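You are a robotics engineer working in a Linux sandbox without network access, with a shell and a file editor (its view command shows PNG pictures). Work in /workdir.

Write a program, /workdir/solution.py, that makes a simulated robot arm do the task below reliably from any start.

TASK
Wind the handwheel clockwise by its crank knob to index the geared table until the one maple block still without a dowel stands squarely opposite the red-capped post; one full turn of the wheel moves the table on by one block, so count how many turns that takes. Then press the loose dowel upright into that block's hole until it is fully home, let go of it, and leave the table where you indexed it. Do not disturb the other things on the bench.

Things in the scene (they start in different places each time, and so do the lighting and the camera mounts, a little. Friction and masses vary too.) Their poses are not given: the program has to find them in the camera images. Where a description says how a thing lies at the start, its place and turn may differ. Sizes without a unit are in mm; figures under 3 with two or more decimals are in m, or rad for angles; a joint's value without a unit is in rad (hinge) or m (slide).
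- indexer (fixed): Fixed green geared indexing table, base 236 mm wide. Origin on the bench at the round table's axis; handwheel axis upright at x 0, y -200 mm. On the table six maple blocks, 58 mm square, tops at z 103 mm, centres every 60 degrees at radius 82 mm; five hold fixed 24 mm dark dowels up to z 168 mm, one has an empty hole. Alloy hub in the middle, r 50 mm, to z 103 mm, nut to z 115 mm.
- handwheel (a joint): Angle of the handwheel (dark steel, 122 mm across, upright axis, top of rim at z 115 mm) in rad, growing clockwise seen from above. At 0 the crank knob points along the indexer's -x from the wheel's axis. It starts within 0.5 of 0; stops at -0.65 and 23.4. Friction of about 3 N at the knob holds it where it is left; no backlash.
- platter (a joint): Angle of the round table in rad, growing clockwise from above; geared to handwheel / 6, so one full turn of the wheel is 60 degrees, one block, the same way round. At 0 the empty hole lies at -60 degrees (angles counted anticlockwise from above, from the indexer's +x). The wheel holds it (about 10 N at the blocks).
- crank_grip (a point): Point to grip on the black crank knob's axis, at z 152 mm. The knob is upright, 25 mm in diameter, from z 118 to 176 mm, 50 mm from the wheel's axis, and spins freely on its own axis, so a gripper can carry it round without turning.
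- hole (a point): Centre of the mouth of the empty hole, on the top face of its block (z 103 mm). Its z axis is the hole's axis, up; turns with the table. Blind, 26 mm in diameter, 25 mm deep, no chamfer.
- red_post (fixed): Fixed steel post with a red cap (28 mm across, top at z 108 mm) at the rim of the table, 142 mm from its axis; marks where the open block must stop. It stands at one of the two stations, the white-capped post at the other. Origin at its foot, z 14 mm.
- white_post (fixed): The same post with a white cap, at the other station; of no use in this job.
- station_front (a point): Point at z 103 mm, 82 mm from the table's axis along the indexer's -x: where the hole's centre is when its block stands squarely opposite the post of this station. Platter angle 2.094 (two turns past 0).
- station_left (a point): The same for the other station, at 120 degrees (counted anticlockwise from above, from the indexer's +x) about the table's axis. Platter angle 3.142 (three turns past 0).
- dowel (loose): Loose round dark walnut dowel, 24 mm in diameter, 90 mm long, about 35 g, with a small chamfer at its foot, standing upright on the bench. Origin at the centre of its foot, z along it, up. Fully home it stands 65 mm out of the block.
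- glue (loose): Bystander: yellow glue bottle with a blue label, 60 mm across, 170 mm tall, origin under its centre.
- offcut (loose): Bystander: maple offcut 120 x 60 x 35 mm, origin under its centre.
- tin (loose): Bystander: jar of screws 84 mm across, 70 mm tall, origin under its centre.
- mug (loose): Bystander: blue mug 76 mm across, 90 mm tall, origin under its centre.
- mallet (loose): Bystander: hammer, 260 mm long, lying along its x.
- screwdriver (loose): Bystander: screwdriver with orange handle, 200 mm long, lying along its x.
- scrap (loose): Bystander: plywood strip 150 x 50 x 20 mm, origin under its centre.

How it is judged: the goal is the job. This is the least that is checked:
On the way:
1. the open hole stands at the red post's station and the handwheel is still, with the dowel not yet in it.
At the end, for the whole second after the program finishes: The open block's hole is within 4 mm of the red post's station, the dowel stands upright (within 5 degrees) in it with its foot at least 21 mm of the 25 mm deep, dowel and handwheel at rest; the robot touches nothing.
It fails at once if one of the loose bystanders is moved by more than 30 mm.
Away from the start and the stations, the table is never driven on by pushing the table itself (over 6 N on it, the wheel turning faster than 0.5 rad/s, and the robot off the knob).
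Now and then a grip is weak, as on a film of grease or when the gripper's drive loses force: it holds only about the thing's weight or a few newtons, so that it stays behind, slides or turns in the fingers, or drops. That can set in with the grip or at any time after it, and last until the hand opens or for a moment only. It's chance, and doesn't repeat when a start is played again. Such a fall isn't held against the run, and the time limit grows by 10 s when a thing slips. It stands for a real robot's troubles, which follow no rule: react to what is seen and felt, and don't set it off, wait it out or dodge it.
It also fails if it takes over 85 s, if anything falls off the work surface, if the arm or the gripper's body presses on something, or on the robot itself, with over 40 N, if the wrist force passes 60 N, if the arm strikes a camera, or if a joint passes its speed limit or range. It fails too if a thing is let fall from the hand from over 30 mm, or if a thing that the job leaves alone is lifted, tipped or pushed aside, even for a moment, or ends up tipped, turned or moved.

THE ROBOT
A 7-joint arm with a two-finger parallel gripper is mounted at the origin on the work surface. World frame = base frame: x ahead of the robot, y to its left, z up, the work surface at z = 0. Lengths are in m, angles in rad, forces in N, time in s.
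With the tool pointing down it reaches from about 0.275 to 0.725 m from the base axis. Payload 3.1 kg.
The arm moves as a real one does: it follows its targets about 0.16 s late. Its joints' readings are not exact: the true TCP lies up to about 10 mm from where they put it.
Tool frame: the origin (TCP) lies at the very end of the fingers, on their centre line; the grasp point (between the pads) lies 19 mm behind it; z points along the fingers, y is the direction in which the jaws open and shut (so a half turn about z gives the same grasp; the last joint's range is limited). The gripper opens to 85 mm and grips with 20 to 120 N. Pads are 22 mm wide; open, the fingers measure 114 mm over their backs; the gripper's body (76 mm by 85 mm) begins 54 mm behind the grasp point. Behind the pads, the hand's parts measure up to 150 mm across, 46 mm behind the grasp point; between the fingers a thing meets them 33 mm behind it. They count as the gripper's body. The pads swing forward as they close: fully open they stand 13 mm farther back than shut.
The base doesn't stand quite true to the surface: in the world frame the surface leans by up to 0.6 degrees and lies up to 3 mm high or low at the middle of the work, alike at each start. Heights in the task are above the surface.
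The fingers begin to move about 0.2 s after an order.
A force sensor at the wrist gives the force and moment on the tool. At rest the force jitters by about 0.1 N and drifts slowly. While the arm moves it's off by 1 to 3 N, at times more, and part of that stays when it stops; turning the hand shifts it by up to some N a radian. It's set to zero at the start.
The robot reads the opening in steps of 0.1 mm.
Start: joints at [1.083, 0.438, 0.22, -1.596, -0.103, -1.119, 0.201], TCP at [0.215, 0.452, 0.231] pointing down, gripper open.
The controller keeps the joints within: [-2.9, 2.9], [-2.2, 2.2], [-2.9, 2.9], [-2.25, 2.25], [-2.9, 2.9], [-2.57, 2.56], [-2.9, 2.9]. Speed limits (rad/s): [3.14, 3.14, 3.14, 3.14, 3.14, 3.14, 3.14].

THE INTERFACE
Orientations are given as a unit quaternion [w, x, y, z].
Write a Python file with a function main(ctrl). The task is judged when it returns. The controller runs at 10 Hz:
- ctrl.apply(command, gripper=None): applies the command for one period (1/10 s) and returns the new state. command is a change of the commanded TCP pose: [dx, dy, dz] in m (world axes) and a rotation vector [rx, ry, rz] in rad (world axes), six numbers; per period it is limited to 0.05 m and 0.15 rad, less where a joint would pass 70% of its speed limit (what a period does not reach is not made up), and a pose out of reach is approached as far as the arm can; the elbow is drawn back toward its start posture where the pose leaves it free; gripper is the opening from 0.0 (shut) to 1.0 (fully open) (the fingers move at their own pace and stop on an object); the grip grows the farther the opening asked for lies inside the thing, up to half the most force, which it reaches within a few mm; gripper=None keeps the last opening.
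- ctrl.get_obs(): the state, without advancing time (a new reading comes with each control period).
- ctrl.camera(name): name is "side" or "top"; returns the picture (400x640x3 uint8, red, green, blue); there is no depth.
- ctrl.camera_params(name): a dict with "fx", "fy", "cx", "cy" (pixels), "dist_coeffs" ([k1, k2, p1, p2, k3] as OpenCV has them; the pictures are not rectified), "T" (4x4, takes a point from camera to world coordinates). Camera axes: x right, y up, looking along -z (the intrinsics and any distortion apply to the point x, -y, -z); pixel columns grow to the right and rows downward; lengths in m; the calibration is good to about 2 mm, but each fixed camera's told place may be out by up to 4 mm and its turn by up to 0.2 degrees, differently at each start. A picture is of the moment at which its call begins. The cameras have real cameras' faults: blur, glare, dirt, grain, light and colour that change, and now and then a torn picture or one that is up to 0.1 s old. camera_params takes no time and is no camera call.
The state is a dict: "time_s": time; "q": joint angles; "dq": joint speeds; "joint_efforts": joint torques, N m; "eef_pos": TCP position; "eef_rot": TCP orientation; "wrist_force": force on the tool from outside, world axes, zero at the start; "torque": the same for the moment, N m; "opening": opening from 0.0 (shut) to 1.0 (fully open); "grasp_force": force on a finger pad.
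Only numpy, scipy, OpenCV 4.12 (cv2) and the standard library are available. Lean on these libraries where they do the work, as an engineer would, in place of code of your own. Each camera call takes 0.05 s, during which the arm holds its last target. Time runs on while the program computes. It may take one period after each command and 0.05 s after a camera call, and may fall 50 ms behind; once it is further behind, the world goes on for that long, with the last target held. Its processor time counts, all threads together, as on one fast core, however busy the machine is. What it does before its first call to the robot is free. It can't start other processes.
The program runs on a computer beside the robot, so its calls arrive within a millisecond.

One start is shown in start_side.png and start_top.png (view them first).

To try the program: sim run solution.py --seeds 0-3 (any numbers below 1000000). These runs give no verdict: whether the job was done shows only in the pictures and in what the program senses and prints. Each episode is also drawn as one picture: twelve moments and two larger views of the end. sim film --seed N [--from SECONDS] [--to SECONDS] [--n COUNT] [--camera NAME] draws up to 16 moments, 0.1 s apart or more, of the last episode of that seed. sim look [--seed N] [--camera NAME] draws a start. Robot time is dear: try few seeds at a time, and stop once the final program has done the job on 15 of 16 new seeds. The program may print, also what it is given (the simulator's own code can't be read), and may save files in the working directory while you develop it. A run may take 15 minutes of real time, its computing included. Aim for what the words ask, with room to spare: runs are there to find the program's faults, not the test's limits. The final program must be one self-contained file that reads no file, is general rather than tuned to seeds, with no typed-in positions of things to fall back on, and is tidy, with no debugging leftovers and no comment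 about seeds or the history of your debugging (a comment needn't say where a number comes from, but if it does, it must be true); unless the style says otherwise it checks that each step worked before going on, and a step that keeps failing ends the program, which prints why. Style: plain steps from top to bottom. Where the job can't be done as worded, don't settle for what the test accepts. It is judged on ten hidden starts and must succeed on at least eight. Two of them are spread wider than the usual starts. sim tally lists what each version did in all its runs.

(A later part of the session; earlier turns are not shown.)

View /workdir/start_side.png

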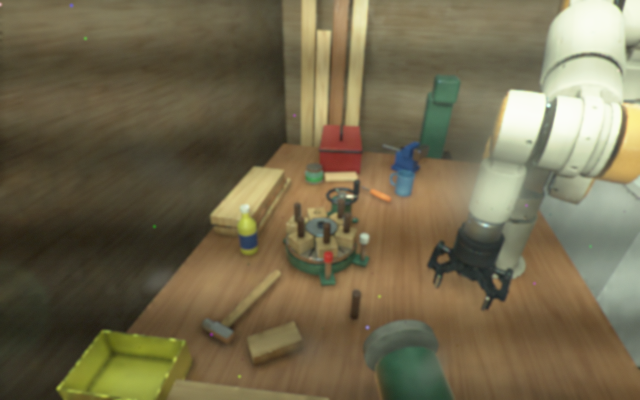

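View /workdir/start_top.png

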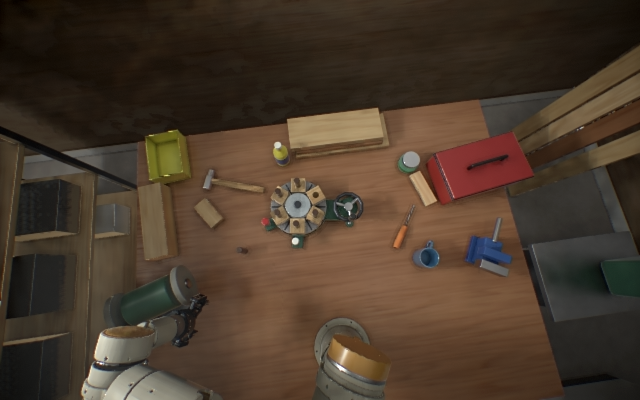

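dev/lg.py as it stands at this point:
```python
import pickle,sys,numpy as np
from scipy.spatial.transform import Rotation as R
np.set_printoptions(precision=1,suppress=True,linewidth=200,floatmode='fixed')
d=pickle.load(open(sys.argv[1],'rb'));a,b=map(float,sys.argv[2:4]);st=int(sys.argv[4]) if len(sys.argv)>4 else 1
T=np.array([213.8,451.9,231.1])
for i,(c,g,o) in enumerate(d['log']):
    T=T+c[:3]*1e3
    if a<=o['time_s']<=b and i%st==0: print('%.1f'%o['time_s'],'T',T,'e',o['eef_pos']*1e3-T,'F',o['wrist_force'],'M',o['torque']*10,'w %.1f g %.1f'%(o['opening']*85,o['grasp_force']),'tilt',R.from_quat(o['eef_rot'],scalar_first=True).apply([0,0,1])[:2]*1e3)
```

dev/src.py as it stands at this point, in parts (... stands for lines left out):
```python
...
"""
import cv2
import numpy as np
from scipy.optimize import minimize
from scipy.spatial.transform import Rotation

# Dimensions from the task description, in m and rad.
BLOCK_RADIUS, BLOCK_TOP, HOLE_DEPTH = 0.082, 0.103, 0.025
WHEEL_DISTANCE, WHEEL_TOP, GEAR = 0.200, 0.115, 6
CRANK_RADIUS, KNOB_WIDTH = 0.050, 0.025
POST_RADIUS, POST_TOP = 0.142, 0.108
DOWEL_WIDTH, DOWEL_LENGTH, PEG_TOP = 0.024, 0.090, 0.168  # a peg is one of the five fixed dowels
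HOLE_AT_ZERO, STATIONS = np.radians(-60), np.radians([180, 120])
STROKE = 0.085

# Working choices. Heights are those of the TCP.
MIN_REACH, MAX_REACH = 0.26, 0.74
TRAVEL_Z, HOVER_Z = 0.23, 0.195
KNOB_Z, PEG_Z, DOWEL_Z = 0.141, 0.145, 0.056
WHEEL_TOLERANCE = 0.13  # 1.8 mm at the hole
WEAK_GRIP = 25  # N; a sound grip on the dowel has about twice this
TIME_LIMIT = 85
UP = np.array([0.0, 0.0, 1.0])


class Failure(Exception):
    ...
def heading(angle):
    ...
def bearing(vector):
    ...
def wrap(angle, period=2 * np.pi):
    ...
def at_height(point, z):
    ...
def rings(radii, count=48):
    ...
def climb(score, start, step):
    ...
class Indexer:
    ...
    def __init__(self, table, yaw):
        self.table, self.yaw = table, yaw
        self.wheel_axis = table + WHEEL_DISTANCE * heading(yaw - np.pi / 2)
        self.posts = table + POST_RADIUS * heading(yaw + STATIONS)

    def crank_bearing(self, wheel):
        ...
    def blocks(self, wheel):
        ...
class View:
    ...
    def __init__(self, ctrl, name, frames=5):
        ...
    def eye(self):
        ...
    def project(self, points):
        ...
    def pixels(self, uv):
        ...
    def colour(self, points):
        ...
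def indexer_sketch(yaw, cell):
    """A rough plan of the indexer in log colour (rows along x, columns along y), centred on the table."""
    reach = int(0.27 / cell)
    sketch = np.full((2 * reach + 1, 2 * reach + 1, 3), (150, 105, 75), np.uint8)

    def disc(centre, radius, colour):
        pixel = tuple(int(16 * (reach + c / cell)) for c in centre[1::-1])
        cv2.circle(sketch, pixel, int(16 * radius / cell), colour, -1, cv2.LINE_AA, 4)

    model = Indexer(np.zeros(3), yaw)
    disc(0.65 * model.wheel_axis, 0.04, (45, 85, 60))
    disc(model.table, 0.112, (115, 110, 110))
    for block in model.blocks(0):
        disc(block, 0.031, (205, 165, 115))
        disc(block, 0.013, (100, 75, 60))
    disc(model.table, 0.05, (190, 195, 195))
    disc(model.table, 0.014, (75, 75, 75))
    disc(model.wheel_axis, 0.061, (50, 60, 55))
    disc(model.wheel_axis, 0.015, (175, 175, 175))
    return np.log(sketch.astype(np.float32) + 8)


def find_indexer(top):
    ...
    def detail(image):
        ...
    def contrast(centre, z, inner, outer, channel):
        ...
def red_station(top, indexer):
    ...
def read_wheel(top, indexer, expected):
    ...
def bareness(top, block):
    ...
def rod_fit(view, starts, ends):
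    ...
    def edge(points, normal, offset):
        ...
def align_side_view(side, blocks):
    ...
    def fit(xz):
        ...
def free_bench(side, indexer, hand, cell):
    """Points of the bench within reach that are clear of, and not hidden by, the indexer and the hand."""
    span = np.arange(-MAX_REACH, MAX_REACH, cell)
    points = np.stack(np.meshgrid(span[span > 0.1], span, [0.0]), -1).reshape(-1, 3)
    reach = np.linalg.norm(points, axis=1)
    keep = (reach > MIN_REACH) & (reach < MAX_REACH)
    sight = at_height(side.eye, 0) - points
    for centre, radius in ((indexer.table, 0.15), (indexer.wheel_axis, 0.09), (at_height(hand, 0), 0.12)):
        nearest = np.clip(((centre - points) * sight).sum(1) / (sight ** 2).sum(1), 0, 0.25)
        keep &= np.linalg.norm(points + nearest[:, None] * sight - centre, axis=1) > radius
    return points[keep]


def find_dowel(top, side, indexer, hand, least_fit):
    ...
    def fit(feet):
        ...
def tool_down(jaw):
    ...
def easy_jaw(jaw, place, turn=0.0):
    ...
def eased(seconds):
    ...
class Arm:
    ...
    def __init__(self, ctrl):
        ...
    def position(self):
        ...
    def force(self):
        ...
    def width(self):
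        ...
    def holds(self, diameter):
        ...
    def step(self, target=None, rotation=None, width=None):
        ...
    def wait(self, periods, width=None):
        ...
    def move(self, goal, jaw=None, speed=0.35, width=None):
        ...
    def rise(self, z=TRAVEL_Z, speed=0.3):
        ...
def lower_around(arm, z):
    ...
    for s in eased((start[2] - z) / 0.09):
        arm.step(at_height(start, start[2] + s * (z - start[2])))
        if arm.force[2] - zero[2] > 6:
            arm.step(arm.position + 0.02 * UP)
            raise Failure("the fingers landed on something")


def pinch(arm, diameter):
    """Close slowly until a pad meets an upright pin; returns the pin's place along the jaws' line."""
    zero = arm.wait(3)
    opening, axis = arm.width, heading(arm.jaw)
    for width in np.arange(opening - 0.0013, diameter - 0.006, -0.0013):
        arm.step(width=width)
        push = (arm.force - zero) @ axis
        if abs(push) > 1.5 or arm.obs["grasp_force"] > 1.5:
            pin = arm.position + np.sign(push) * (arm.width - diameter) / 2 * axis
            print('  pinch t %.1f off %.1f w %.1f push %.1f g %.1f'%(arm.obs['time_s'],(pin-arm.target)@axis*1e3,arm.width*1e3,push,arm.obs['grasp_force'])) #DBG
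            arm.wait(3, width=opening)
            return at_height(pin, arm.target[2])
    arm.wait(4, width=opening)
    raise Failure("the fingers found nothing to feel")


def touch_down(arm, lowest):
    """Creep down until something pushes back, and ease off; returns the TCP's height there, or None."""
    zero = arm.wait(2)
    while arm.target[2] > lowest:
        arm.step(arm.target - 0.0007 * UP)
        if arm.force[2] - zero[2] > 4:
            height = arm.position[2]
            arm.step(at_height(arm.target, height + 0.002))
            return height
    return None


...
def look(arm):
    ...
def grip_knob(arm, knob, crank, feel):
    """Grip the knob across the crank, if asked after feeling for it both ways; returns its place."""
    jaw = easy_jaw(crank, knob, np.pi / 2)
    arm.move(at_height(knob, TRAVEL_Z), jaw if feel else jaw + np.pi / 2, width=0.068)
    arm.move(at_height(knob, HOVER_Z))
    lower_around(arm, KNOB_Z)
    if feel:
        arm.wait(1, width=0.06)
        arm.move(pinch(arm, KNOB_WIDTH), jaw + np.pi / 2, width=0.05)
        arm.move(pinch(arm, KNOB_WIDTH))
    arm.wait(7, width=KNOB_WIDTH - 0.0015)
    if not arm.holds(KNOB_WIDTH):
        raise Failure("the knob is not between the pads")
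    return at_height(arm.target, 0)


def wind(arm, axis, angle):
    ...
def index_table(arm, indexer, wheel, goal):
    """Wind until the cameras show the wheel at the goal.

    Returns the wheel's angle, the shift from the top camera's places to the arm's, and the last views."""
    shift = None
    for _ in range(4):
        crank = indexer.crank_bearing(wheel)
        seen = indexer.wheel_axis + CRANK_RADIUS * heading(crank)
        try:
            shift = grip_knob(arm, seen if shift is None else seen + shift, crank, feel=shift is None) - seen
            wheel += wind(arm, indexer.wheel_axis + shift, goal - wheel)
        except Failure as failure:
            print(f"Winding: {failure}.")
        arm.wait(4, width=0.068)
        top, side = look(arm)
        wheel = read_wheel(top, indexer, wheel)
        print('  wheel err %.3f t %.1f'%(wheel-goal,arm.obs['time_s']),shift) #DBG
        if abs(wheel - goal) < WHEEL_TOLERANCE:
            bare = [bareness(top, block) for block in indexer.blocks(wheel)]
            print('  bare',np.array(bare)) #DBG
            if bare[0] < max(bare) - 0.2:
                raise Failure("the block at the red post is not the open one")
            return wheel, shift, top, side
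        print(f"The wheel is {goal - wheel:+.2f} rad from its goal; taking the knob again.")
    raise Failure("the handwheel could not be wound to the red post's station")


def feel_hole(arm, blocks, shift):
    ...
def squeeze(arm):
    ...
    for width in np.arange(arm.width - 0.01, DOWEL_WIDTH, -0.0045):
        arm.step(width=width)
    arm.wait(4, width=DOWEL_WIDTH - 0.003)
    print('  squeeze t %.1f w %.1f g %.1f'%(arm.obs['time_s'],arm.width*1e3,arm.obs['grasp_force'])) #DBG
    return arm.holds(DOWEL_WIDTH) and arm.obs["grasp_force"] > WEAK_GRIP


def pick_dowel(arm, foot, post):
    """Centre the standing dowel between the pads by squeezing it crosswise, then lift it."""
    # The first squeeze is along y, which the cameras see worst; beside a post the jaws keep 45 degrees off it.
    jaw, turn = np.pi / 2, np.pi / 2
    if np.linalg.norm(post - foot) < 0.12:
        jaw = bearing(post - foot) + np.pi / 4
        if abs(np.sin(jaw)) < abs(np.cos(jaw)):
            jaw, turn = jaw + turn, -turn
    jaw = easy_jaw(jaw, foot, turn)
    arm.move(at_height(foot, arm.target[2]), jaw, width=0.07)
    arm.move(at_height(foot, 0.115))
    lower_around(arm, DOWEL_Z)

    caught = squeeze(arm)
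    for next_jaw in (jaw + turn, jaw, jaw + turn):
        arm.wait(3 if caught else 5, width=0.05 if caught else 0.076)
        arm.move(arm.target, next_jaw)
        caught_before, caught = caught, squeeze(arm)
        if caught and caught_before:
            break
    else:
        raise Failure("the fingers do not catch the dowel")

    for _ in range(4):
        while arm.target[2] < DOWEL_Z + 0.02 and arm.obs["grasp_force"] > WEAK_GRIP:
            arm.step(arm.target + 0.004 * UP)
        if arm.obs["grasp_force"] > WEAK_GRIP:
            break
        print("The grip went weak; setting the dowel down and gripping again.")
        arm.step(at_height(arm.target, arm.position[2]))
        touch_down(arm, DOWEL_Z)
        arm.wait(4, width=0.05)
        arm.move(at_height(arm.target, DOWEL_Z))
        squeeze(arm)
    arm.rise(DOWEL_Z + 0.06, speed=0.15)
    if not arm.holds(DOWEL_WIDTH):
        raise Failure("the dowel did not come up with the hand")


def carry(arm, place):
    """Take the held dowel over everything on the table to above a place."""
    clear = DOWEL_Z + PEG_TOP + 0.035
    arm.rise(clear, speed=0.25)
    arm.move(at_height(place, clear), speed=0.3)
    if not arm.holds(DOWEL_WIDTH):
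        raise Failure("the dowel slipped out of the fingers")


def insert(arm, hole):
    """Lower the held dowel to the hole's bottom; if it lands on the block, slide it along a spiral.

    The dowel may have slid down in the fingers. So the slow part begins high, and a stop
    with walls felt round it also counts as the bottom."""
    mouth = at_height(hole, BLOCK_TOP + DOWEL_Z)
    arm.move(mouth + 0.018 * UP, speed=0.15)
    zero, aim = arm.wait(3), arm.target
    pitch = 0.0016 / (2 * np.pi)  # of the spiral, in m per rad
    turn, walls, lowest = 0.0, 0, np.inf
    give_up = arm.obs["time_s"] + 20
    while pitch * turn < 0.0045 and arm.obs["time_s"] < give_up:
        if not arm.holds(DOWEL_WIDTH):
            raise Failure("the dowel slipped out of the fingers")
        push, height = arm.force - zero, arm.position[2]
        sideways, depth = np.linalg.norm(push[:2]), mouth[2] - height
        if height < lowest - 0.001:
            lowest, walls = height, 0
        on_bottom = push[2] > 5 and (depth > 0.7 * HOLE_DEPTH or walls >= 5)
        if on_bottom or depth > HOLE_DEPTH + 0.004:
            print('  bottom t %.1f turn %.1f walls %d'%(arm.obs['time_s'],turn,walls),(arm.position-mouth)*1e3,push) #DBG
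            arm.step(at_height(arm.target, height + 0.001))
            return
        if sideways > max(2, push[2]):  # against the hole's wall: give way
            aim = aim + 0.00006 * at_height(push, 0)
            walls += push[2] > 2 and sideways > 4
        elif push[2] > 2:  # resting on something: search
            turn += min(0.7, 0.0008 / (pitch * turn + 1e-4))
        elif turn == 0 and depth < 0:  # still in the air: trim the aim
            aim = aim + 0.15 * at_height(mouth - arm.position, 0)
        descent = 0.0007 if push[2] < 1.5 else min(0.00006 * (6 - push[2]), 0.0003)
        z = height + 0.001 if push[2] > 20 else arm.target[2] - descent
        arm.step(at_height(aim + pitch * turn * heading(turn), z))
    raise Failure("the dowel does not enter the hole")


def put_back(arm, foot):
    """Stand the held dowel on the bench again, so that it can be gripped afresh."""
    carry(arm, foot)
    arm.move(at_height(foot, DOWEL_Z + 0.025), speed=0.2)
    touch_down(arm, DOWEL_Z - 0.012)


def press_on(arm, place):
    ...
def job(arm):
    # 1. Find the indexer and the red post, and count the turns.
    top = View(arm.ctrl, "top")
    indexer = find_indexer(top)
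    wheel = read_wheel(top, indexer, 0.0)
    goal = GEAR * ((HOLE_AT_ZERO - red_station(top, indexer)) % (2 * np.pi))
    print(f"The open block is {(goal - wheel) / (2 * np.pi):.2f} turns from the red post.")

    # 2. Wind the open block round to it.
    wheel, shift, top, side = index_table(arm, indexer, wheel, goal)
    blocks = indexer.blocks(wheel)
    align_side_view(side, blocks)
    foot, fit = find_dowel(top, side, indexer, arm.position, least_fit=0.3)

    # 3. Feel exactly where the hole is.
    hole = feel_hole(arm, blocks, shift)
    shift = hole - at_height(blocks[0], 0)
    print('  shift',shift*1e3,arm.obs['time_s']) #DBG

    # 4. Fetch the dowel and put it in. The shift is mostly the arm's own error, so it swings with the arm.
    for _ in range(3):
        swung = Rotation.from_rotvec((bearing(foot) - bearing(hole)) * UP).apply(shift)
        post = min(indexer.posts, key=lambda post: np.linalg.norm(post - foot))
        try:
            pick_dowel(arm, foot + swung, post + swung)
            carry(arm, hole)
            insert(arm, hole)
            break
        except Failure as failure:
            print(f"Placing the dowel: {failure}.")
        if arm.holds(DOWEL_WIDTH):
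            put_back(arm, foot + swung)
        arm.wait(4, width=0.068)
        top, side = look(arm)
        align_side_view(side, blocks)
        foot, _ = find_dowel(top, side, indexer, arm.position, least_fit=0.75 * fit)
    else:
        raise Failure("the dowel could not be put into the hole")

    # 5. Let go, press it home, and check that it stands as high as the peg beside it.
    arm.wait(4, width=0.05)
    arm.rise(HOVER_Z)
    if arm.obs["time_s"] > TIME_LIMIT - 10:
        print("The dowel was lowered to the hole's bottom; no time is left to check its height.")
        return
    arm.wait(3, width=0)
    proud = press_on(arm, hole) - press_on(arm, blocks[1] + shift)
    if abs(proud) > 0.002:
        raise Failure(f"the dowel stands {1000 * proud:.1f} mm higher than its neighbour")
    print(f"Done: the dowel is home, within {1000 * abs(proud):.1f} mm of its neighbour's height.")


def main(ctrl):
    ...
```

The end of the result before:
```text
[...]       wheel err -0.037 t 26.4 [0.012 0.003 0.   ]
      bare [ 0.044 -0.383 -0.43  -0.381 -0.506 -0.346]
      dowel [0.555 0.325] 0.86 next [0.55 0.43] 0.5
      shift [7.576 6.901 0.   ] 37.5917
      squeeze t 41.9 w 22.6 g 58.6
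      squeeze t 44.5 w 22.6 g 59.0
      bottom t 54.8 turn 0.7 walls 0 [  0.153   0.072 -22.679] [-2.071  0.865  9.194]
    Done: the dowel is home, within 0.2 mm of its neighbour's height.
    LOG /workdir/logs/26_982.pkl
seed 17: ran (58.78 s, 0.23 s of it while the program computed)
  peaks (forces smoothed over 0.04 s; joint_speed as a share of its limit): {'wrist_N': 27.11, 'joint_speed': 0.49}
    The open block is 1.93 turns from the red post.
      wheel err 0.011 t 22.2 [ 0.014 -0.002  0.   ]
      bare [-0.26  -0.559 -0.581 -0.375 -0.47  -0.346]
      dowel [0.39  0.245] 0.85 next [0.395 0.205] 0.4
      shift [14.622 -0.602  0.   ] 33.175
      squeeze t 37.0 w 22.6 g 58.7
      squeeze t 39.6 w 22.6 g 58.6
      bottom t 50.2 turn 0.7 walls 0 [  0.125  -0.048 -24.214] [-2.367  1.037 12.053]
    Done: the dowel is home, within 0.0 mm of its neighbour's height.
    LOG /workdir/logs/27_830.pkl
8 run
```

```bash
cd /workdir; python3 - <<'E'
s=open('dev/src.py').read()
a=s.index("            bare = [bareness");b=s.index("            return wheel, shift, top, side")
s=s[:a]+s[b:]
s=s.replace('''    goal = GEAR *''','''    bare = [bareness(top, block) for block in indexer.blocks(wheel)]
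    print('  bare',np.array(bare)) #DBG
    if bare[0] < max(bare) - 0.2:
        raise Failure("the open block is not where the handwheel's angle puts it")
    goal = GEAR *''')
open('dev/src.py','w').write(s)
E
cat > dev/f1.py <<'E'

_step=Arm.step; S={'knob':0,'lift':0}
def step(self,target=None,rotation=None,width=None):
    t=self.obs['time_s']
    if S['knob']==0 and t>15: S['knob']=1; width=.02496; print('INJECT knob')
    if S['lift']==0 and self.holds(.024) and .063<self.target[2]<.1: S['lift']=1; width=.0238; print('INJECT lift')
    _step(self,target,rotation,width)
Arm.step=step
E
cat > dev/f2.py <<'E'

_ins=insert; S=[0]
def insert(arm,hole):
    S[0]+=1
    _ins(arm,hole+(S[0]==1)*np.array([0,.009,0]))
E
cat dev/src.py dev/f1.py dev/tail.py > dev/e3.py; sim run dev/e3.py --seeds 14 | grep -v -e pinch; cat dev/src.py dev/f2.py dev/tail.py > dev/e4.py; sim run dev/e4.py --seeds 17 | grep -v -e pinch
```

```text
seed 14: ran (74.41 s, 0.16 s of it while the program computed)
  peaks (forces smoothed over 0.04 s; joint_speed as a share of its limit): {'wrist_N': 27.14, 'joint_speed': 0.48}
  printed:
      bare [-0.    -0.579 -0.524 -0.409 -0.492 -0.539]
    The open block is 1.96 turns from the red post.
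    INJECT knob
      wound 4.96 of 12.32 t 16.0
      wheel err -7.799 t 18.5 [ 0.008 -0.007  0.   ]
    The wheel is +7.80 rad from its goal; taking the knob again.
      wound 7.64 of 7.80 t 28.8
      wheel err -0.079 t 32.5 [ 0.008 -0.007  0.   ]
      dowel [0.525 0.26 ] 0.87 next [ 0.405 -0.115] 0.41
      shift [ 9.424 -4.524  0.   ] 43.5083
      squeeze t 47.6 w 22.6 g 58.6
      squeeze t 50.2 w 22.6 g 58.6
    INJECT lift
    The grip went weak; setting the dowel down and gripping again.
      squeeze t 54.6 w 22.6 g 58.7
      bottom t 65.8 turn 0.0 walls 0 [ -0.143  -0.402 -25.05 ] [-1.674  1.429 10.308]
    Done: the dowel is home, within 0.2 mm of its neighbour's height.
    LOG /workdir/logs/28_185.pkl
seed 14 drawn, picture: /workdir/pics/film_44_14.png
1 run
seed 17: stopped at 85.00 s: out of time (85.0 s, 0.25 s of it while the program computed)
  peaks (forces smoothed over 0.04 s; joint_speed as a share of its limit): {'wrist_N': 26.69, 'joint_speed': 0.49}
  printed:
      bare [ 0.068 -0.458 -0.528 -0.44  -0.493 -0.361]
    The open block is 1.93 turns from the red post.
      wound 12.02 of 12.10 t 19.9
      wheel err 0.016 t 22.3 [ 0.014 -0.002  0.   ]
      dowel [0.39  0.245] 0.85 next [0.395 0.205] 0.37
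      shift [14.562 -0.667  0.   ] 33.35
      squeeze t 37.1 w 22.6 g 58.6
      squeeze t 39.8 w 22.6 g 58.6
    Placing the dowel: the dowel does not enter the hole.
      dowel [0.39 0.24] 0.82 next [0.395 0.2  ] 0.32
      squeeze t 72.3 w 22.6 g 58.7
      squeeze t 74.9 w 22.6 g 58.6
seed 17 drawn, picture: /workdir/pics/film_45_17.png
1 run
```

```bash
cd /workdir; python3 - <<'E'
s=open('dev/src.py').read()
def rep(a,b):
    global s
    assert s.count(a)==1,a
    s=s.replace(a,b)
rep("    arm.move(at_height(foot, 0.115))\n","    arm.move(at_height(foot, min(arm.target[2], 0.115)))\n")
rep('''            put_back(arm, foot + swung)
        arm.wait(4, width=0.068)
        top, side = look(arm)
        align_side_view(side, blocks)
        foot, _ = find_dowel(top, side, indexer, arm.position, least_fit=0.75 * fit)
''','''            put_back(arm, foot + swung)
        else:
            arm.wait(4, width=0.07)
            top, side = look(arm)
            align_side_view(side, blocks)
            foot, _ = find_dowel(top, side, indexer, arm.position, least_fit=0.75 * fit)
''')
rep("    touch_down(arm, DOWEL_Z - 0.012)\n","    touch_down(arm, DOWEL_Z - 0.012)\n    arm.wait(4, width=0.07)\n")
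rep('''        raise Failure("the dowel slipped out of the fingers")


def insert''','''        raise Failure("the dowel slipped out of the fingers")
    if arm.obs["grasp_force"] < WEAK_GRIP:
        print("The grip is weak, but the dowel is still in hand.")


def insert''')
rep('''    # 2. Wind the open block round to it.
''','''    # 2. Wind the open block round to it, and find the loose dowel while the arm is out of the way.
''')
rep('''    blocks = indexer.blocks(wheel)
    align''','''    print(f"The hole is {1000 * BLOCK_RADIUS * abs(wheel - goal) / GEAR:.1f} mm from the red post's station.")
    blocks = indexer.blocks(wheel)
    align''')
open('dev/src.py','w').write(s)
E
grep -v '#DBG' dev/src.py > solution.py; python3 -m pyflakes solution.py 2>/dev/null; sim run solution.py --seeds 100-107 | grep -v -e drawn -e printed
```

```text
seed 100: stopped at 17.86 s: the force at the wrist passed 60 N (17.86 s, 0.16 s of it while the program computed)
  peaks (forces smoothed over 0.04 s; joint_speed as a share of its limit): {'wrist_N': 61.56, 'joint_speed': 0.37}
    The open block is 1.99 turns from the red post.
    The wheel is +12.55 rad from its goal; taking the knob again.
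seed 101: ran (65.72 s, 0.07 s of it while the program computed)
  peaks (forces smoothed over 0.04 s; joint_speed as a share of its limit): {'wrist_N': 27.41, 'joint_speed': 0.48}
    The open block is 3.07 turns from the red post.
    The hole is 0.6 mm from the red post's station.
    The grip is weak, but the dowel is still in hand.
    Done: the dowel is home, within 0.2 mm of its neighbour's height.
seed 102: ran (66.53 s, 0.18 s of it while the program computed)
  peaks (forces smoothed over 0.04 s; joint_speed as a share of its limit): {'wrist_N': 26.44, 'joint_speed': 0.45}
    The open block is 2.99 turns from the red post.
    The hole is 0.5 mm from the red post's station.
    Placing the dowel: the fingers landed on something.
    Placing the dowel: the fingers landed on something.
    Placing the dowel: the fingers landed on something.
    Stopped: the dowel could not be put into the hole.
seed 103: ran (61.31 s, 0.16 s of it while the program computed)
  peaks (forces smoothed over 0.04 s; joint_speed as a share of its limit): {'wrist_N': 29.26, 'joint_speed': 0.48}
    The open block is 1.93 turns from the red post.
    The hole is 0.3 mm from the red post's station.
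    Done: the dowel is home, within 0.0 mm of its neighbour's height.
seed 104: ran (59.17 s, 0.22 s of it while the program computed)
  peaks (forces smoothed over 0.04 s; joint_speed as a share of its limit): {'wrist_N': 26.41, 'joint_speed': 0.49}
    The open block is 1.95 turns from the red post.
    The hole is 0.4 mm from the red post's station.
    Done: the dowel is home, within 0.0 mm of its neighbour's height.
seed 105: ran (64.81 s, 0.16 s of it while the program computed)
  peaks (forces smoothed over 0.04 s; joint_speed as a share of its limit): {'wrist_N': 25.48, 'joint_speed': 0.52}
    The open block is 3.04 turns from the red post.
    The hole is 1.2 mm from the red post's station.
    Done: the dowel is home, within 0.2 mm of its neighbour's height.
seed 106: ran (60.33 s, 0.07 s of it while the program computed)
  peaks (forces smoothed over 0.04 s; joint_speed as a share of its limit): {'wrist_N': 23.6, 'joint_speed': 0.48}
    The open block is 2.06 turns from the red post.
    The hole is 1.1 mm from the red post's station.
    Done: the dowel is home, within 0.0 mm of its neighbour's height.
seed 107: ran (63.69 s, 0.14 s of it while the program computed)
  peaks (forces smoothed over 0.04 s; joint_speed as a share of its limit): {'wrist_N': 25.93, 'joint_speed': 0.46}
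    The open block is 3.06 turns from the red post.
    The hole is 1.5 mm from the red post's station.
    Done: the dowel is home, within 0.2 mm of its neighbour's height.
8 run
```

```bash
cd /workdir; ls -t pics | head -8; sim film --seed 100 --from 5 --to 17.8 --n 16 --camera side; cat dev/src.py dev/tail.py > dev/full.py; sim run dev/full.py --seeds 100,102 | grep -v drawn
```

```text
film_53_107.png
film_53_106.png
film_53_105.png
film_53_104.png
film_53_103.png
film_53_102.png
film_53_101.png
film_53_100.png
picture: /workdir/pics/part_0_100.png
seed 100: stopped at 17.89 s: the force at the wrist passed 60 N (17.89 s, 0.19 s of it while the program computed)
  peaks (forces smoothed over 0.04 s; joint_speed as a share of its limit): {'wrist_N': 62.11, 'joint_speed': 0.37}
  printed:
      bare [ 0.025 -0.577 -0.706 -0.514 -0.482 -0.468]
    The open block is 1.99 turns from the red post.
      pinch t 7.2 off -5.4 w 32.7 push -1.8 g 0.9
      pinch t 9.4 off 15.4 w 50.0 push 2.4 g 0.0
      wound 0.27 of 12.53 t 12.1
      wheel err -12.553 t 14.7 [ 0.001 -0.017  0.   ]
    The wheel is +12.55 rad from its goal; taking the knob again.
seed 102: ran (66.78 s, 0.33 s of it while the program computed)
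  peaks (forces smoothed over 0.04 s; joint_speed as a share of its limit): {'wrist_N': 26.58, 'joint_speed': 0.45}
  printed:
      bare [ 0.03  -0.416 -0.486 -0.409 -0.349 -0.359]
    The open block is 2.99 turns from the red post.
      pinch t 7.4 off -4.0 w 28.9 push -3.6 g 1.6
      pinch t 11.6 off -0.4 w 25.3 push -2.0 g 0.9
      wound 18.73 of 18.81 t 25.7
      wheel err -0.048 t 28.3 [ 0.005 -0.001  0.   ]
    The hole is 0.7 mm from the red post's station.
      dowel [0.57  0.295] 0.62 next [0.215 0.58 ] 0.33
      pinch t 33.9 off -1.5 w 24.5 push -2.6 g 1.2
      pinch t 39.3 off -2.2 w 28.5 push -5.5 g 2.8
      shift [4.082 2.196 0.   ] 40.0833
    Placing the dowel: the fingers landed on something.
      dowel [0.57  0.295] 0.61 next [0.215 0.58 ] 0.33
    Placing the dowel: the fingers landed on something.
      dowel [0.57  0.295] 0.61 next [0.21  0.585] 0.33
    Placing the dowel: the fingers landed on something.
      dowel [0.57  0.295] 0.61 next [0.215 0.58 ] 0.32
    Stopped: the dowel could not be put into the hole.
    LOG /workdir/logs/29_374.pkl
2 run
```

```bash
cd /workdir; python3 dev/lg.py logs/29_374.pkl 41.3 44.2
```

View /workdir/pics/film_53_102.png

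```text
41.4 T [577.1 286.8 195.0] e [ 6.3 -9.8  3.4] F [ 0.6  0.2 -0.2] M [-0.2 -0.1  0.1] w 70.0 g 0.0 tilt [4.3 3.7]
41.5 T [574.3 293.2 195.0] e [ 5.7 -8.5  3.4] F [ 1.0 -0.8 -0.1] M [-0.1  0.0 -0.0] w 70.0 g 0.0 tilt [4.0 3.9]
41.6 T [572.6 297.1 195.0] e [ 4.2 -5.2  3.3] F [-0.2  0.4  0.3] M [ 0.0 -0.1 -0.1] w 70.0 g 0.0 tilt [3.6 4.0]
41.7 T [572.1 298.3 195.0] e [ 2.4 -1.2  3.3] F [-0.6 -0.3 -0.2] M [0.1 0.0 0.1] w 70.0 g 0.0 tilt [3.4 4.2]
41.8 T [572.1 298.3 190.6] e [1.2 1.5 7.6] F [-0.3 -0.0 -0.3] M [0.2 0.1 0.1] w 70.0 g 0.0 tilt [3.2 4.1]
41.9 T [572.1 298.3 177.2] e [ 1.7  1.1 20.1] F [ 0.3 -0.8  1.5] M [-0.9 -0.2  0.1] w 70.0 g 0.0 tilt [4.0 4.1]
42.0 T [572.1 298.3 155.0] e [ 1.8  3.0 31.9] F [0.2 1.4 0.5] M [-0.0 -0.4  0.1] w 70.0 g 0.0 tilt [5.9 4.7]
42.1 T [572.1 298.3 132.8] e [-0.1  3.6 34.5] F [0.7 0.4 0.2] M [-0.3 -0.2  0.1] w 70.0 g 0.0 tilt [1.1 2.7]
42.2 T [572.1 298.3 119.5] e [-1.2  4.3 26.7] F [ 1.9 -0.7  0.1] M [ 0.2 -0.2 -0.1] w 70.0 g 0.0 tilt [-1.2  1.6]
42.3 T [572.1 298.3 115.0] e [-2.2  3.6 13.8] F [ 0.9 -0.3 -0.0] M [-0.3 -0.2  0.1] w 70.0 g 0.0 tilt [-4.0 -0.4]
42.4 T [572.1 298.3 115.0] e [-1.7  2.8  4.6] F [ 0.5 -0.2 -1.2] M [ 0.0 -0.2 -0.1] w 70.0 g 0.0 tilt [-3.4 -1.2]
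42.5 T [572.1 298.3 113.6] e [-0.1  1.6  3.6] F [ 0.0 -0.1 -0.4] M [-0.2 -0.2  0.0] w 70.0 g 0.0 tilt [-0.6 -0.8]
42.6 T [572.1 298.3 109.4] e [1.1 0.8 6.4] F [0.8 0.4 0.1] M [-0.1 -0.1  0.1] w 70.0 g 0.0 tilt [ 1.4 -0.2]
42.7 T [572.1 298.3 102.4] e [ 1.6  0.4 10.4] F [ 0.1 -0.4  0.3] M [-0.1 -0.1  0.0] w 70.0 g 0.0 tilt [2.3 0.1]
42.8 T [572.1 298.3  93.9] e [ 1.4  0.1 12.5] F [ 0.1  0.1 -0.5] M [-0.1 -0.2  0.1] w 70.0 g 0.0 tilt [ 1.4 -0.5]
42.9 T [572.1 298.3  85.5] e [ 1.0 -0.2 12.7] F [ 0.3  0.2 -0.3] M [-0.0 -0.2 -0.1] w 70.0 g 0.0 tilt [ 0.2 -1.2]
43.0 T [572.1 298.3  77.1] e [ 0.8 -0.4 12.5] F [0.0 0.7 0.5] M [-0.2 -0.2 -0.0] w 70.0 g 0.0 tilt [-0.6 -1.6]
43.1 T [572.1 298.3  68.6] e [ 0.8 -0.4 12.6] F [-0.2 -0.3 -0.1] M [-0.1 -0.1  0.1] w 70.0 g 0.0 tilt [-0.5 -1.7]
43.2 T [572.1 298.3  61.6] e [ 0.8 -0.4 11.3] F [ 0.4 -0.7  0.5] M [ 0.0 -0.1  0.1] w 70.0 g 0.0 tilt [-0.5 -1.7]
43.3 T [572.1 298.3  57.4] e [ 0.7 -0.5  8.0] F [0.5 0.3 0.4] M [-0.1 -0.1 -0.1] w 70.0 g 0.0 tilt [-0.9 -1.9]
43.4 T [572.1 298.3  56.0] e [ 0.5 -0.6  4.0] F [0.3 1.8 7.1] M [-2.9  2.6 -0.3] w 70.0 g 3.4 tilt [-1.3 -2.3]
43.5 T [572.6 297.7  80.0] e [  1.0   0.2 -20.8] F [ 0.4  1.0 12.5] M [-5.2  4.0 -0.5] w 70.0 g 4.9 tilt [ 0.8 -2.0]
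43.6 T [572.6 297.7  80.0] e [ -1.8  -0.9 -16.9] F [-1.4  0.7 -1.9] M [-0.7  0.6  0.1] w 70.0 g 0.0 tilt [-7.0 -3.9]
43.7 T [572.6 297.7  80.0] e [-1.1 -0.8 -6.9] F [0.1 0.9 1.4] M [-0.2 -0.0  0.0] w 70.0 g 0.0 tilt [-4.4 -3.0]
43.8 T [572.6 297.7  80.0] e [ 0.1 -0.6 -2.7] F [0.4 0.3 0.0] M [-0.1 -0.3 -0.1] w 70.0 g 0.0 tilt [-1.6 -2.0]
43.9 T [572.6 297.7  80.0] e [ 0.2 -0.5 -1.7] F [ 0.6  0.1 -0.5] M [-0.1 -0.1 -0.1] w 70.0 g 0.0 tilt [-1.7 -1.9]
44.0 T [572.6 297.7  84.2] e [ 0.7 -0.3 -4.9] F [ 0.4  0.3 -0.5] M [-0.1 -0.3  0.0] w 70.0 g 0.0 tilt [-1.0 -1.5]
44.1 T [572.6 297.7  96.7] e [  0.2  -0.6 -14.6] F [ 0.7  0.2 -0.5] M [ 0.0 -0.4 -0.0] w 70.0 g 0.0 tilt [-2.3 -2.2]
44.2 T [572.6 297.7 117.5] e [ -1.1  -1.2 -27.1] F [-0.9  0.5 -0.7] M [-0.0  0.1 -0.1] w 70.0 g 0.0 tilt [-5.1 -4.1]
```

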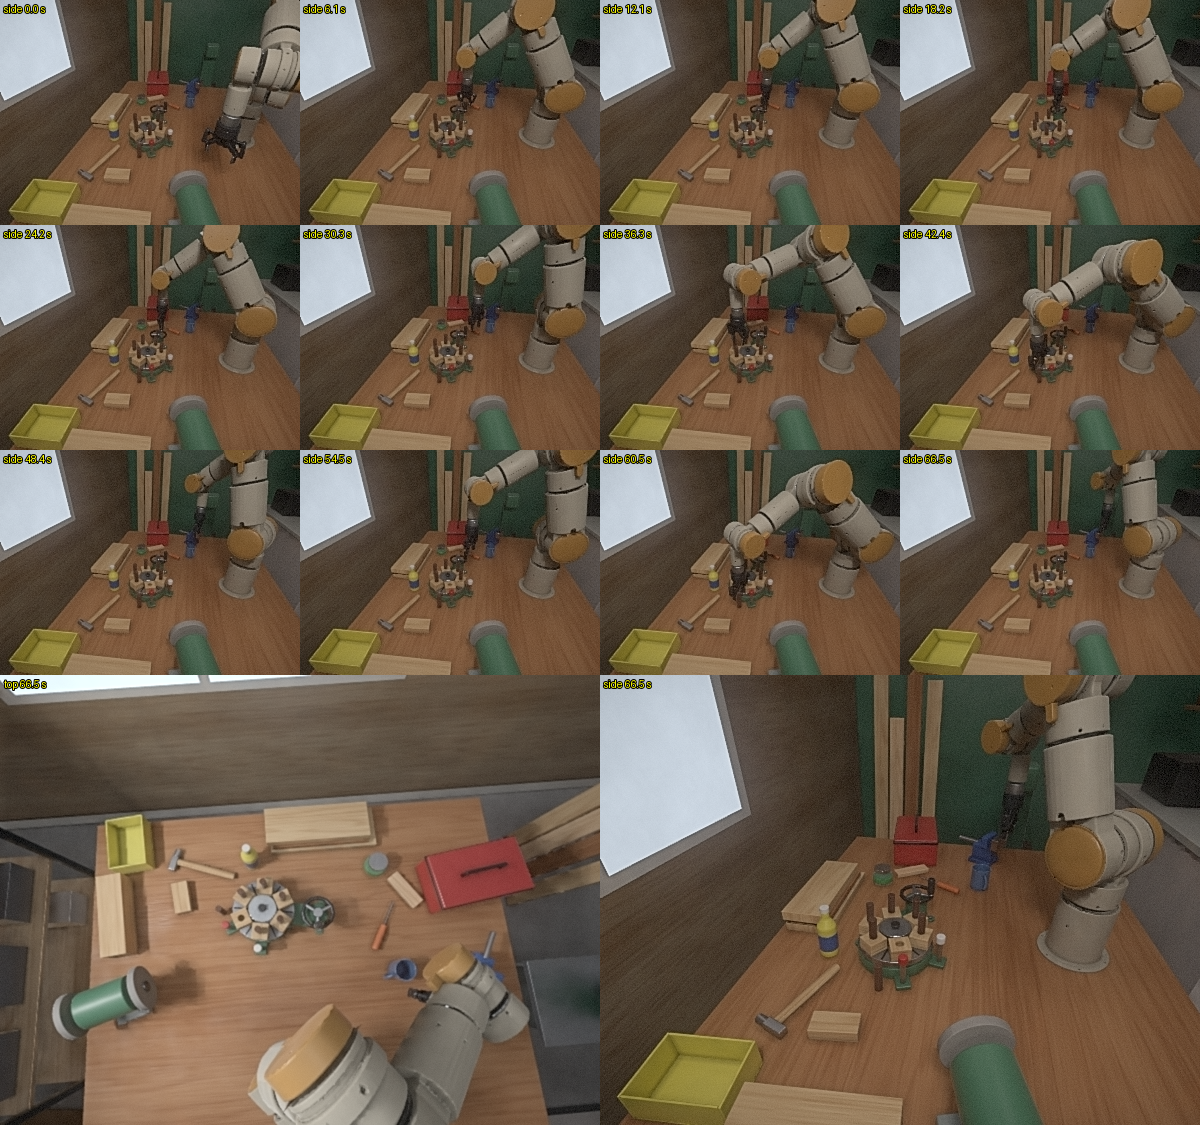

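```bash
cd /workdir; python3 - <<'E'
import pickle,glob,numpy as np
np.set_printoptions(precision=1,suppress=True,linewidth=200)
for f in sorted(glob.glob('logs/2[0-8]_*')):
    L=pickle.load(open(f,'rb'))['log']
    I=[i for i,(c,g,o) in enumerate(L) if o['time_s']>42 and abs(c[2]+.0007)<1e-6 and o['opening']>.2 and .162<o['eef_pos'][2]<.18]
    i=I[0];F=np.array([o['wrist_force'] for c,g,o in L]);z=F[i-3:i].mean(0)
    print(f,np.abs(F[I]-z).max(0),F[I[-4:]].mean(0)-z)
s=open('dev/src.py').read()
def rep(a,b):
    global s
    assert s.count(a)==1,a
    s=s.replace(a,b)
def sect(a,b,new):
    global s
    s=s[:s.index(a)]+new+s[s.index(b):]
rep("KNOB_Z, PEG_Z, DOWEL_Z = 0.141, 0.145, 0.056\n","KNOB_Z, PEG_Z = 0.141, 0.145\n")
rep("BLOCK_RADIUS, BLOCK_TOP, HOLE_DEPTH = 0.082, 0.103, 0.025","BASE_RADIUS, BLOCK_RADIUS, BLOCK_TOP, HOLE_DEPTH = 0.118, 0.082, 0.103, 0.025")
rep("WHEEL_DISTANCE, WHEEL_TOP, GEAR = 0.200, 0.115, 6","WHEEL_DISTANCE, WHEEL_RADIUS, WHEEL_TOP, GEAR = 0.200, 0.061, 0.115, 6")
rep("POST_RADIUS, POST_TOP = 0.142, 0.108","POST_DISTANCE, POST_RADIUS, POST_TOP = 0.142, 0.014, 0.108")
rep("table + POST_RADIUS * heading(yaw + STATIONS)\n","""table + POST_DISTANCE * heading(yaw + STATIONS)
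        self.footprint = [(table, BASE_RADIUS), (self.wheel_axis, WHEEL_RADIUS),
                          (self.posts[0], POST_RADIUS), (self.posts[1], POST_RADIUS)]
""")
rep("disc(model.wheel_axis, 0.061,","disc(model.wheel_axis, WHEEL_RADIUS,")
rep("in ((indexer.table, 0.15), (indexer.wheel_axis, 0.09), (at_height(hand, 0), 0.12)):","in indexer.footprint + [(at_height(hand, 0), 0.1)]:")
rep("sight - centre, axis=1) > radius","sight - centre, axis=1) > radius + 0.024")
sect("def pinch","def touch_down",'''def pinch(arm, diameter):
    """Close slowly until a pad meets an upright pin; returns the pin's place along the jaws' line."""
    zero = arm.wait(3)
    opening, axis = arm.width, heading(arm.jaw)
    for width in np.arange(opening - 0.0013, diameter - 0.006, -0.0013):
        arm.step(width=width)
        push, pad = (arm.force - zero) @ axis, arm.obs["grasp_force"]
        if pad > 0.7 or abs(push) > 6:
            pin = arm.position + np.sign(push) * (arm.width - diameter) / 2 * axis
            print('  pinch t %.1f off %.1f w %.1f push %.1f g %.1f'%(arm.obs['time_s'],(pin-arm.target)@axis*1e3,arm.width*1e3,push,arm.obs['grasp_force'])) #DBG
            arm.wait(3, width=opening)
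            return at_height(pin, arm.target[2])
        if pad < 0.1:  # untouched, so any change is the wrist sensor's drift
            zero = (zero + arm.force) / 2
    arm.wait(4, width=opening)
    raise Failure("the fingers found nothing to feel")


''')
rep("jaw if feel else jaw + np.pi / 2, width=0.068)","jaw if feel else jaw + np.pi / 2, width=0.078)")
rep("arm.wait(1, width=0.06)","arm.wait(1, width=0.063)")
rep("jaw + np.pi / 2, width=0.05)","jaw + np.pi / 2, width=0.053)")
rep("    shift = None\n","    shift, proven = np.zeros(3), False\n")
rep('''            shift = grip_knob(arm, seen if shift is None else seen + shift, crank, feel=shift is None) - seen
            wheel += wind(arm, indexer.wheel_axis + shift, goal - wheel)
''','''            felt = grip_knob(arm, seen + shift, crank, feel=not proven) - seen
            covered = wind(arm, indexer.wheel_axis + felt, goal - wheel)
            wheel += covered
            if covered > 2:  # the knob stayed in hand, so it was felt in the right place
                shift, proven = felt, True
''')
sect("def pick_dowel","    caught = squeeze(arm)",'''def plan_pick(foot, indexer):
    """The first jaw heading, the quarter turn to the second, the opening and the TCP's height for the pick.

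    The hand's sweep keeps clear of the indexer; where it is tight, the hand stays higher and narrower.
    Given room, the first squeeze is along y, which the cameras see worst."""
    def room(jaw, turn):
        sweep = heading(jaw + np.linspace(0, turn, 10))
        spine = foot + np.linspace(-0.055, 0.055, 7)[:, None, None] * sweep
        return min(np.linalg.norm(spine - centre, axis=-1).min() - radius for centre, radius in indexer.footprint)

    ample = 0.04
    choices = [(jaw, turn) for jaw in np.radians(np.arange(0, 180, 5)) for turn in (np.pi / 2, -np.pi / 2)]
    jaw, turn = max(choices, key=lambda choice: min(room(*choice), ample) + 0.002 * np.sin(choice[0]))
    print('  plan',np.degrees([jaw,turn]),room(jaw,turn),np.linalg.norm(foot-indexer.table)) #DBG
    opening, grip_z = (0.07, 0.056) if room(jaw, turn) > 0.03 else (0.058, 0.067)
    return easy_jaw(jaw, foot, turn), turn, opening, grip_z


def pick_dowel(arm, foot, jaw, turn, opening, grip_z):
    """Centre the standing dowel between the pads by squeezing it crosswise, then lift it."""
    arm.move(at_height(foot, arm.target[2]), jaw, width=opening)
    arm.move(at_height(foot, min(arm.target[2], 0.125)))
    lower_around(arm, grip_z)

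''')
rep("arm.wait(3 if caught else 5, width=0.05 if caught else 0.076)","arm.wait(3 if caught else 5, width=0.046 if caught else opening + 0.006)")
rep("        arm.wait(4, width=0.05)\n        arm.move(at_height(arm.target, DOWEL_Z))","        arm.wait(4, width=0.046)\n        arm.move(at_height(arm.target, DOWEL_Z))")
rep("def carry(arm, place)","def carry(arm, place, grip_z)")
rep("def insert(arm, hole)","def insert(arm, hole, grip_z)")
rep("def put_back(arm, foot)","def put_back(arm, foot, grip_z)")
rep("    carry(arm, foot)\n","    carry(arm, foot, grip_z)\n")
rep("    touch_down(arm, DOWEL_Z - 0.012)\n    arm.wait(4, width=0.07)\n","    touch_down(arm, DOWEL_Z - 0.012)\n    arm.wait(4, width=0.046)\n")
rep("            arm.wait(4, width=0.07)\n","            arm.wait(4, width=opening)\n")
rep('''        post = min(indexer.posts, key=lambda post: np.linalg.norm(post - foot))
        try:
            pick_dowel(arm, foot + swung, post + swung)
            carry(arm, hole)
            insert(arm, hole)
''','''        jaw, turn, opening, grip_z = plan_pick(foot, indexer)
        try:
            pick_dowel(arm, foot + swung, jaw, turn, opening, grip_z)
            carry(arm, hole, grip_z)
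            insert(arm, hole, grip_z)
''')
rep("put_back(arm, foot + swung)","put_back(arm, foot + swung, grip_z)")
rep('''        if sideways > max(2, push[2]):  # against the hole's wall: give way
''','''        if turn == 0 and depth < -0.003 and push[2] < 2 and sideways < 3:  # in the air: trim aim and sensor
            aim = aim + 0.15 * at_height(mouth - arm.position, 0)
            zero = zero + 0.15 * at_height(push, 0)
        elif sideways > max(2, push[2]):  # against the hole's wall: give way
''')
rep('''        elif turn == 0 and depth < 0:  # still in the air: trim the aim
            aim = aim + 0.15 * at_height(mouth - arm.position, 0)
''','')
s=s.replace("DOWEL_Z","grip_z")
open('dev/src.py','w').write(s)
E
cat > dev/t5.py <<'E'
exec(open('dev/t4.py').read().split("code=")[0])
for top,side,ix,h in C:
    f,_=find_dowel(top,side,ix,h,.3);plan_pick(f,ix)
E
PYTHONPATH=dev python3 dev/t5.py | paste - -
```

```text
logs/20_777.pkl [0.4 0.5 0.7] [ 0.1 -0.2  0.2]
logs/21_120.pkl [0.3 0.3 0.5] [ 0.1 -0.1  0.2]
logs/22_875.pkl [0.6 0.2 0.6] [ 0.2 -0.   0.2]
logs/23_115.pkl [0.3 0.4 0.6] [ 0.1 -0.3  0.3]
logs/24_185.pkl [0.3 0.3 0.7] [ 0.1 -0.1  0.3]
logs/25_689.pkl [0.4 0.4 0.5] [-0.3 -0.1  0.3]
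logs/26_982.pkl [0.3 0.5 0.4] [0.1 0.3 0.1]
logs/27_830.pkl [0.3 0.4 0.4] [ 0.2 -0.2  0.2]
logs/28_185.pkl [0.4 0.4 0.4] [-0.1  0.   0. ]
Traceback (most recent call last):
  File "/workdir/dev/t5.py", line 1, in <module>
    exec(open('dev/t4.py').read().split("code=")[0])
    ~~~~^^^^^^^^^^^^^^^^^^^^^^^^^^^^^^^^^^^^^^^^^^^^
  File "<string>", line 1, in <module>
  File "/workdir/dev/c.py", line 1, in <module>
    import pickle,glob,cv2,numpy as np
ModuleNotFoundError: No module named 'cv2'
```

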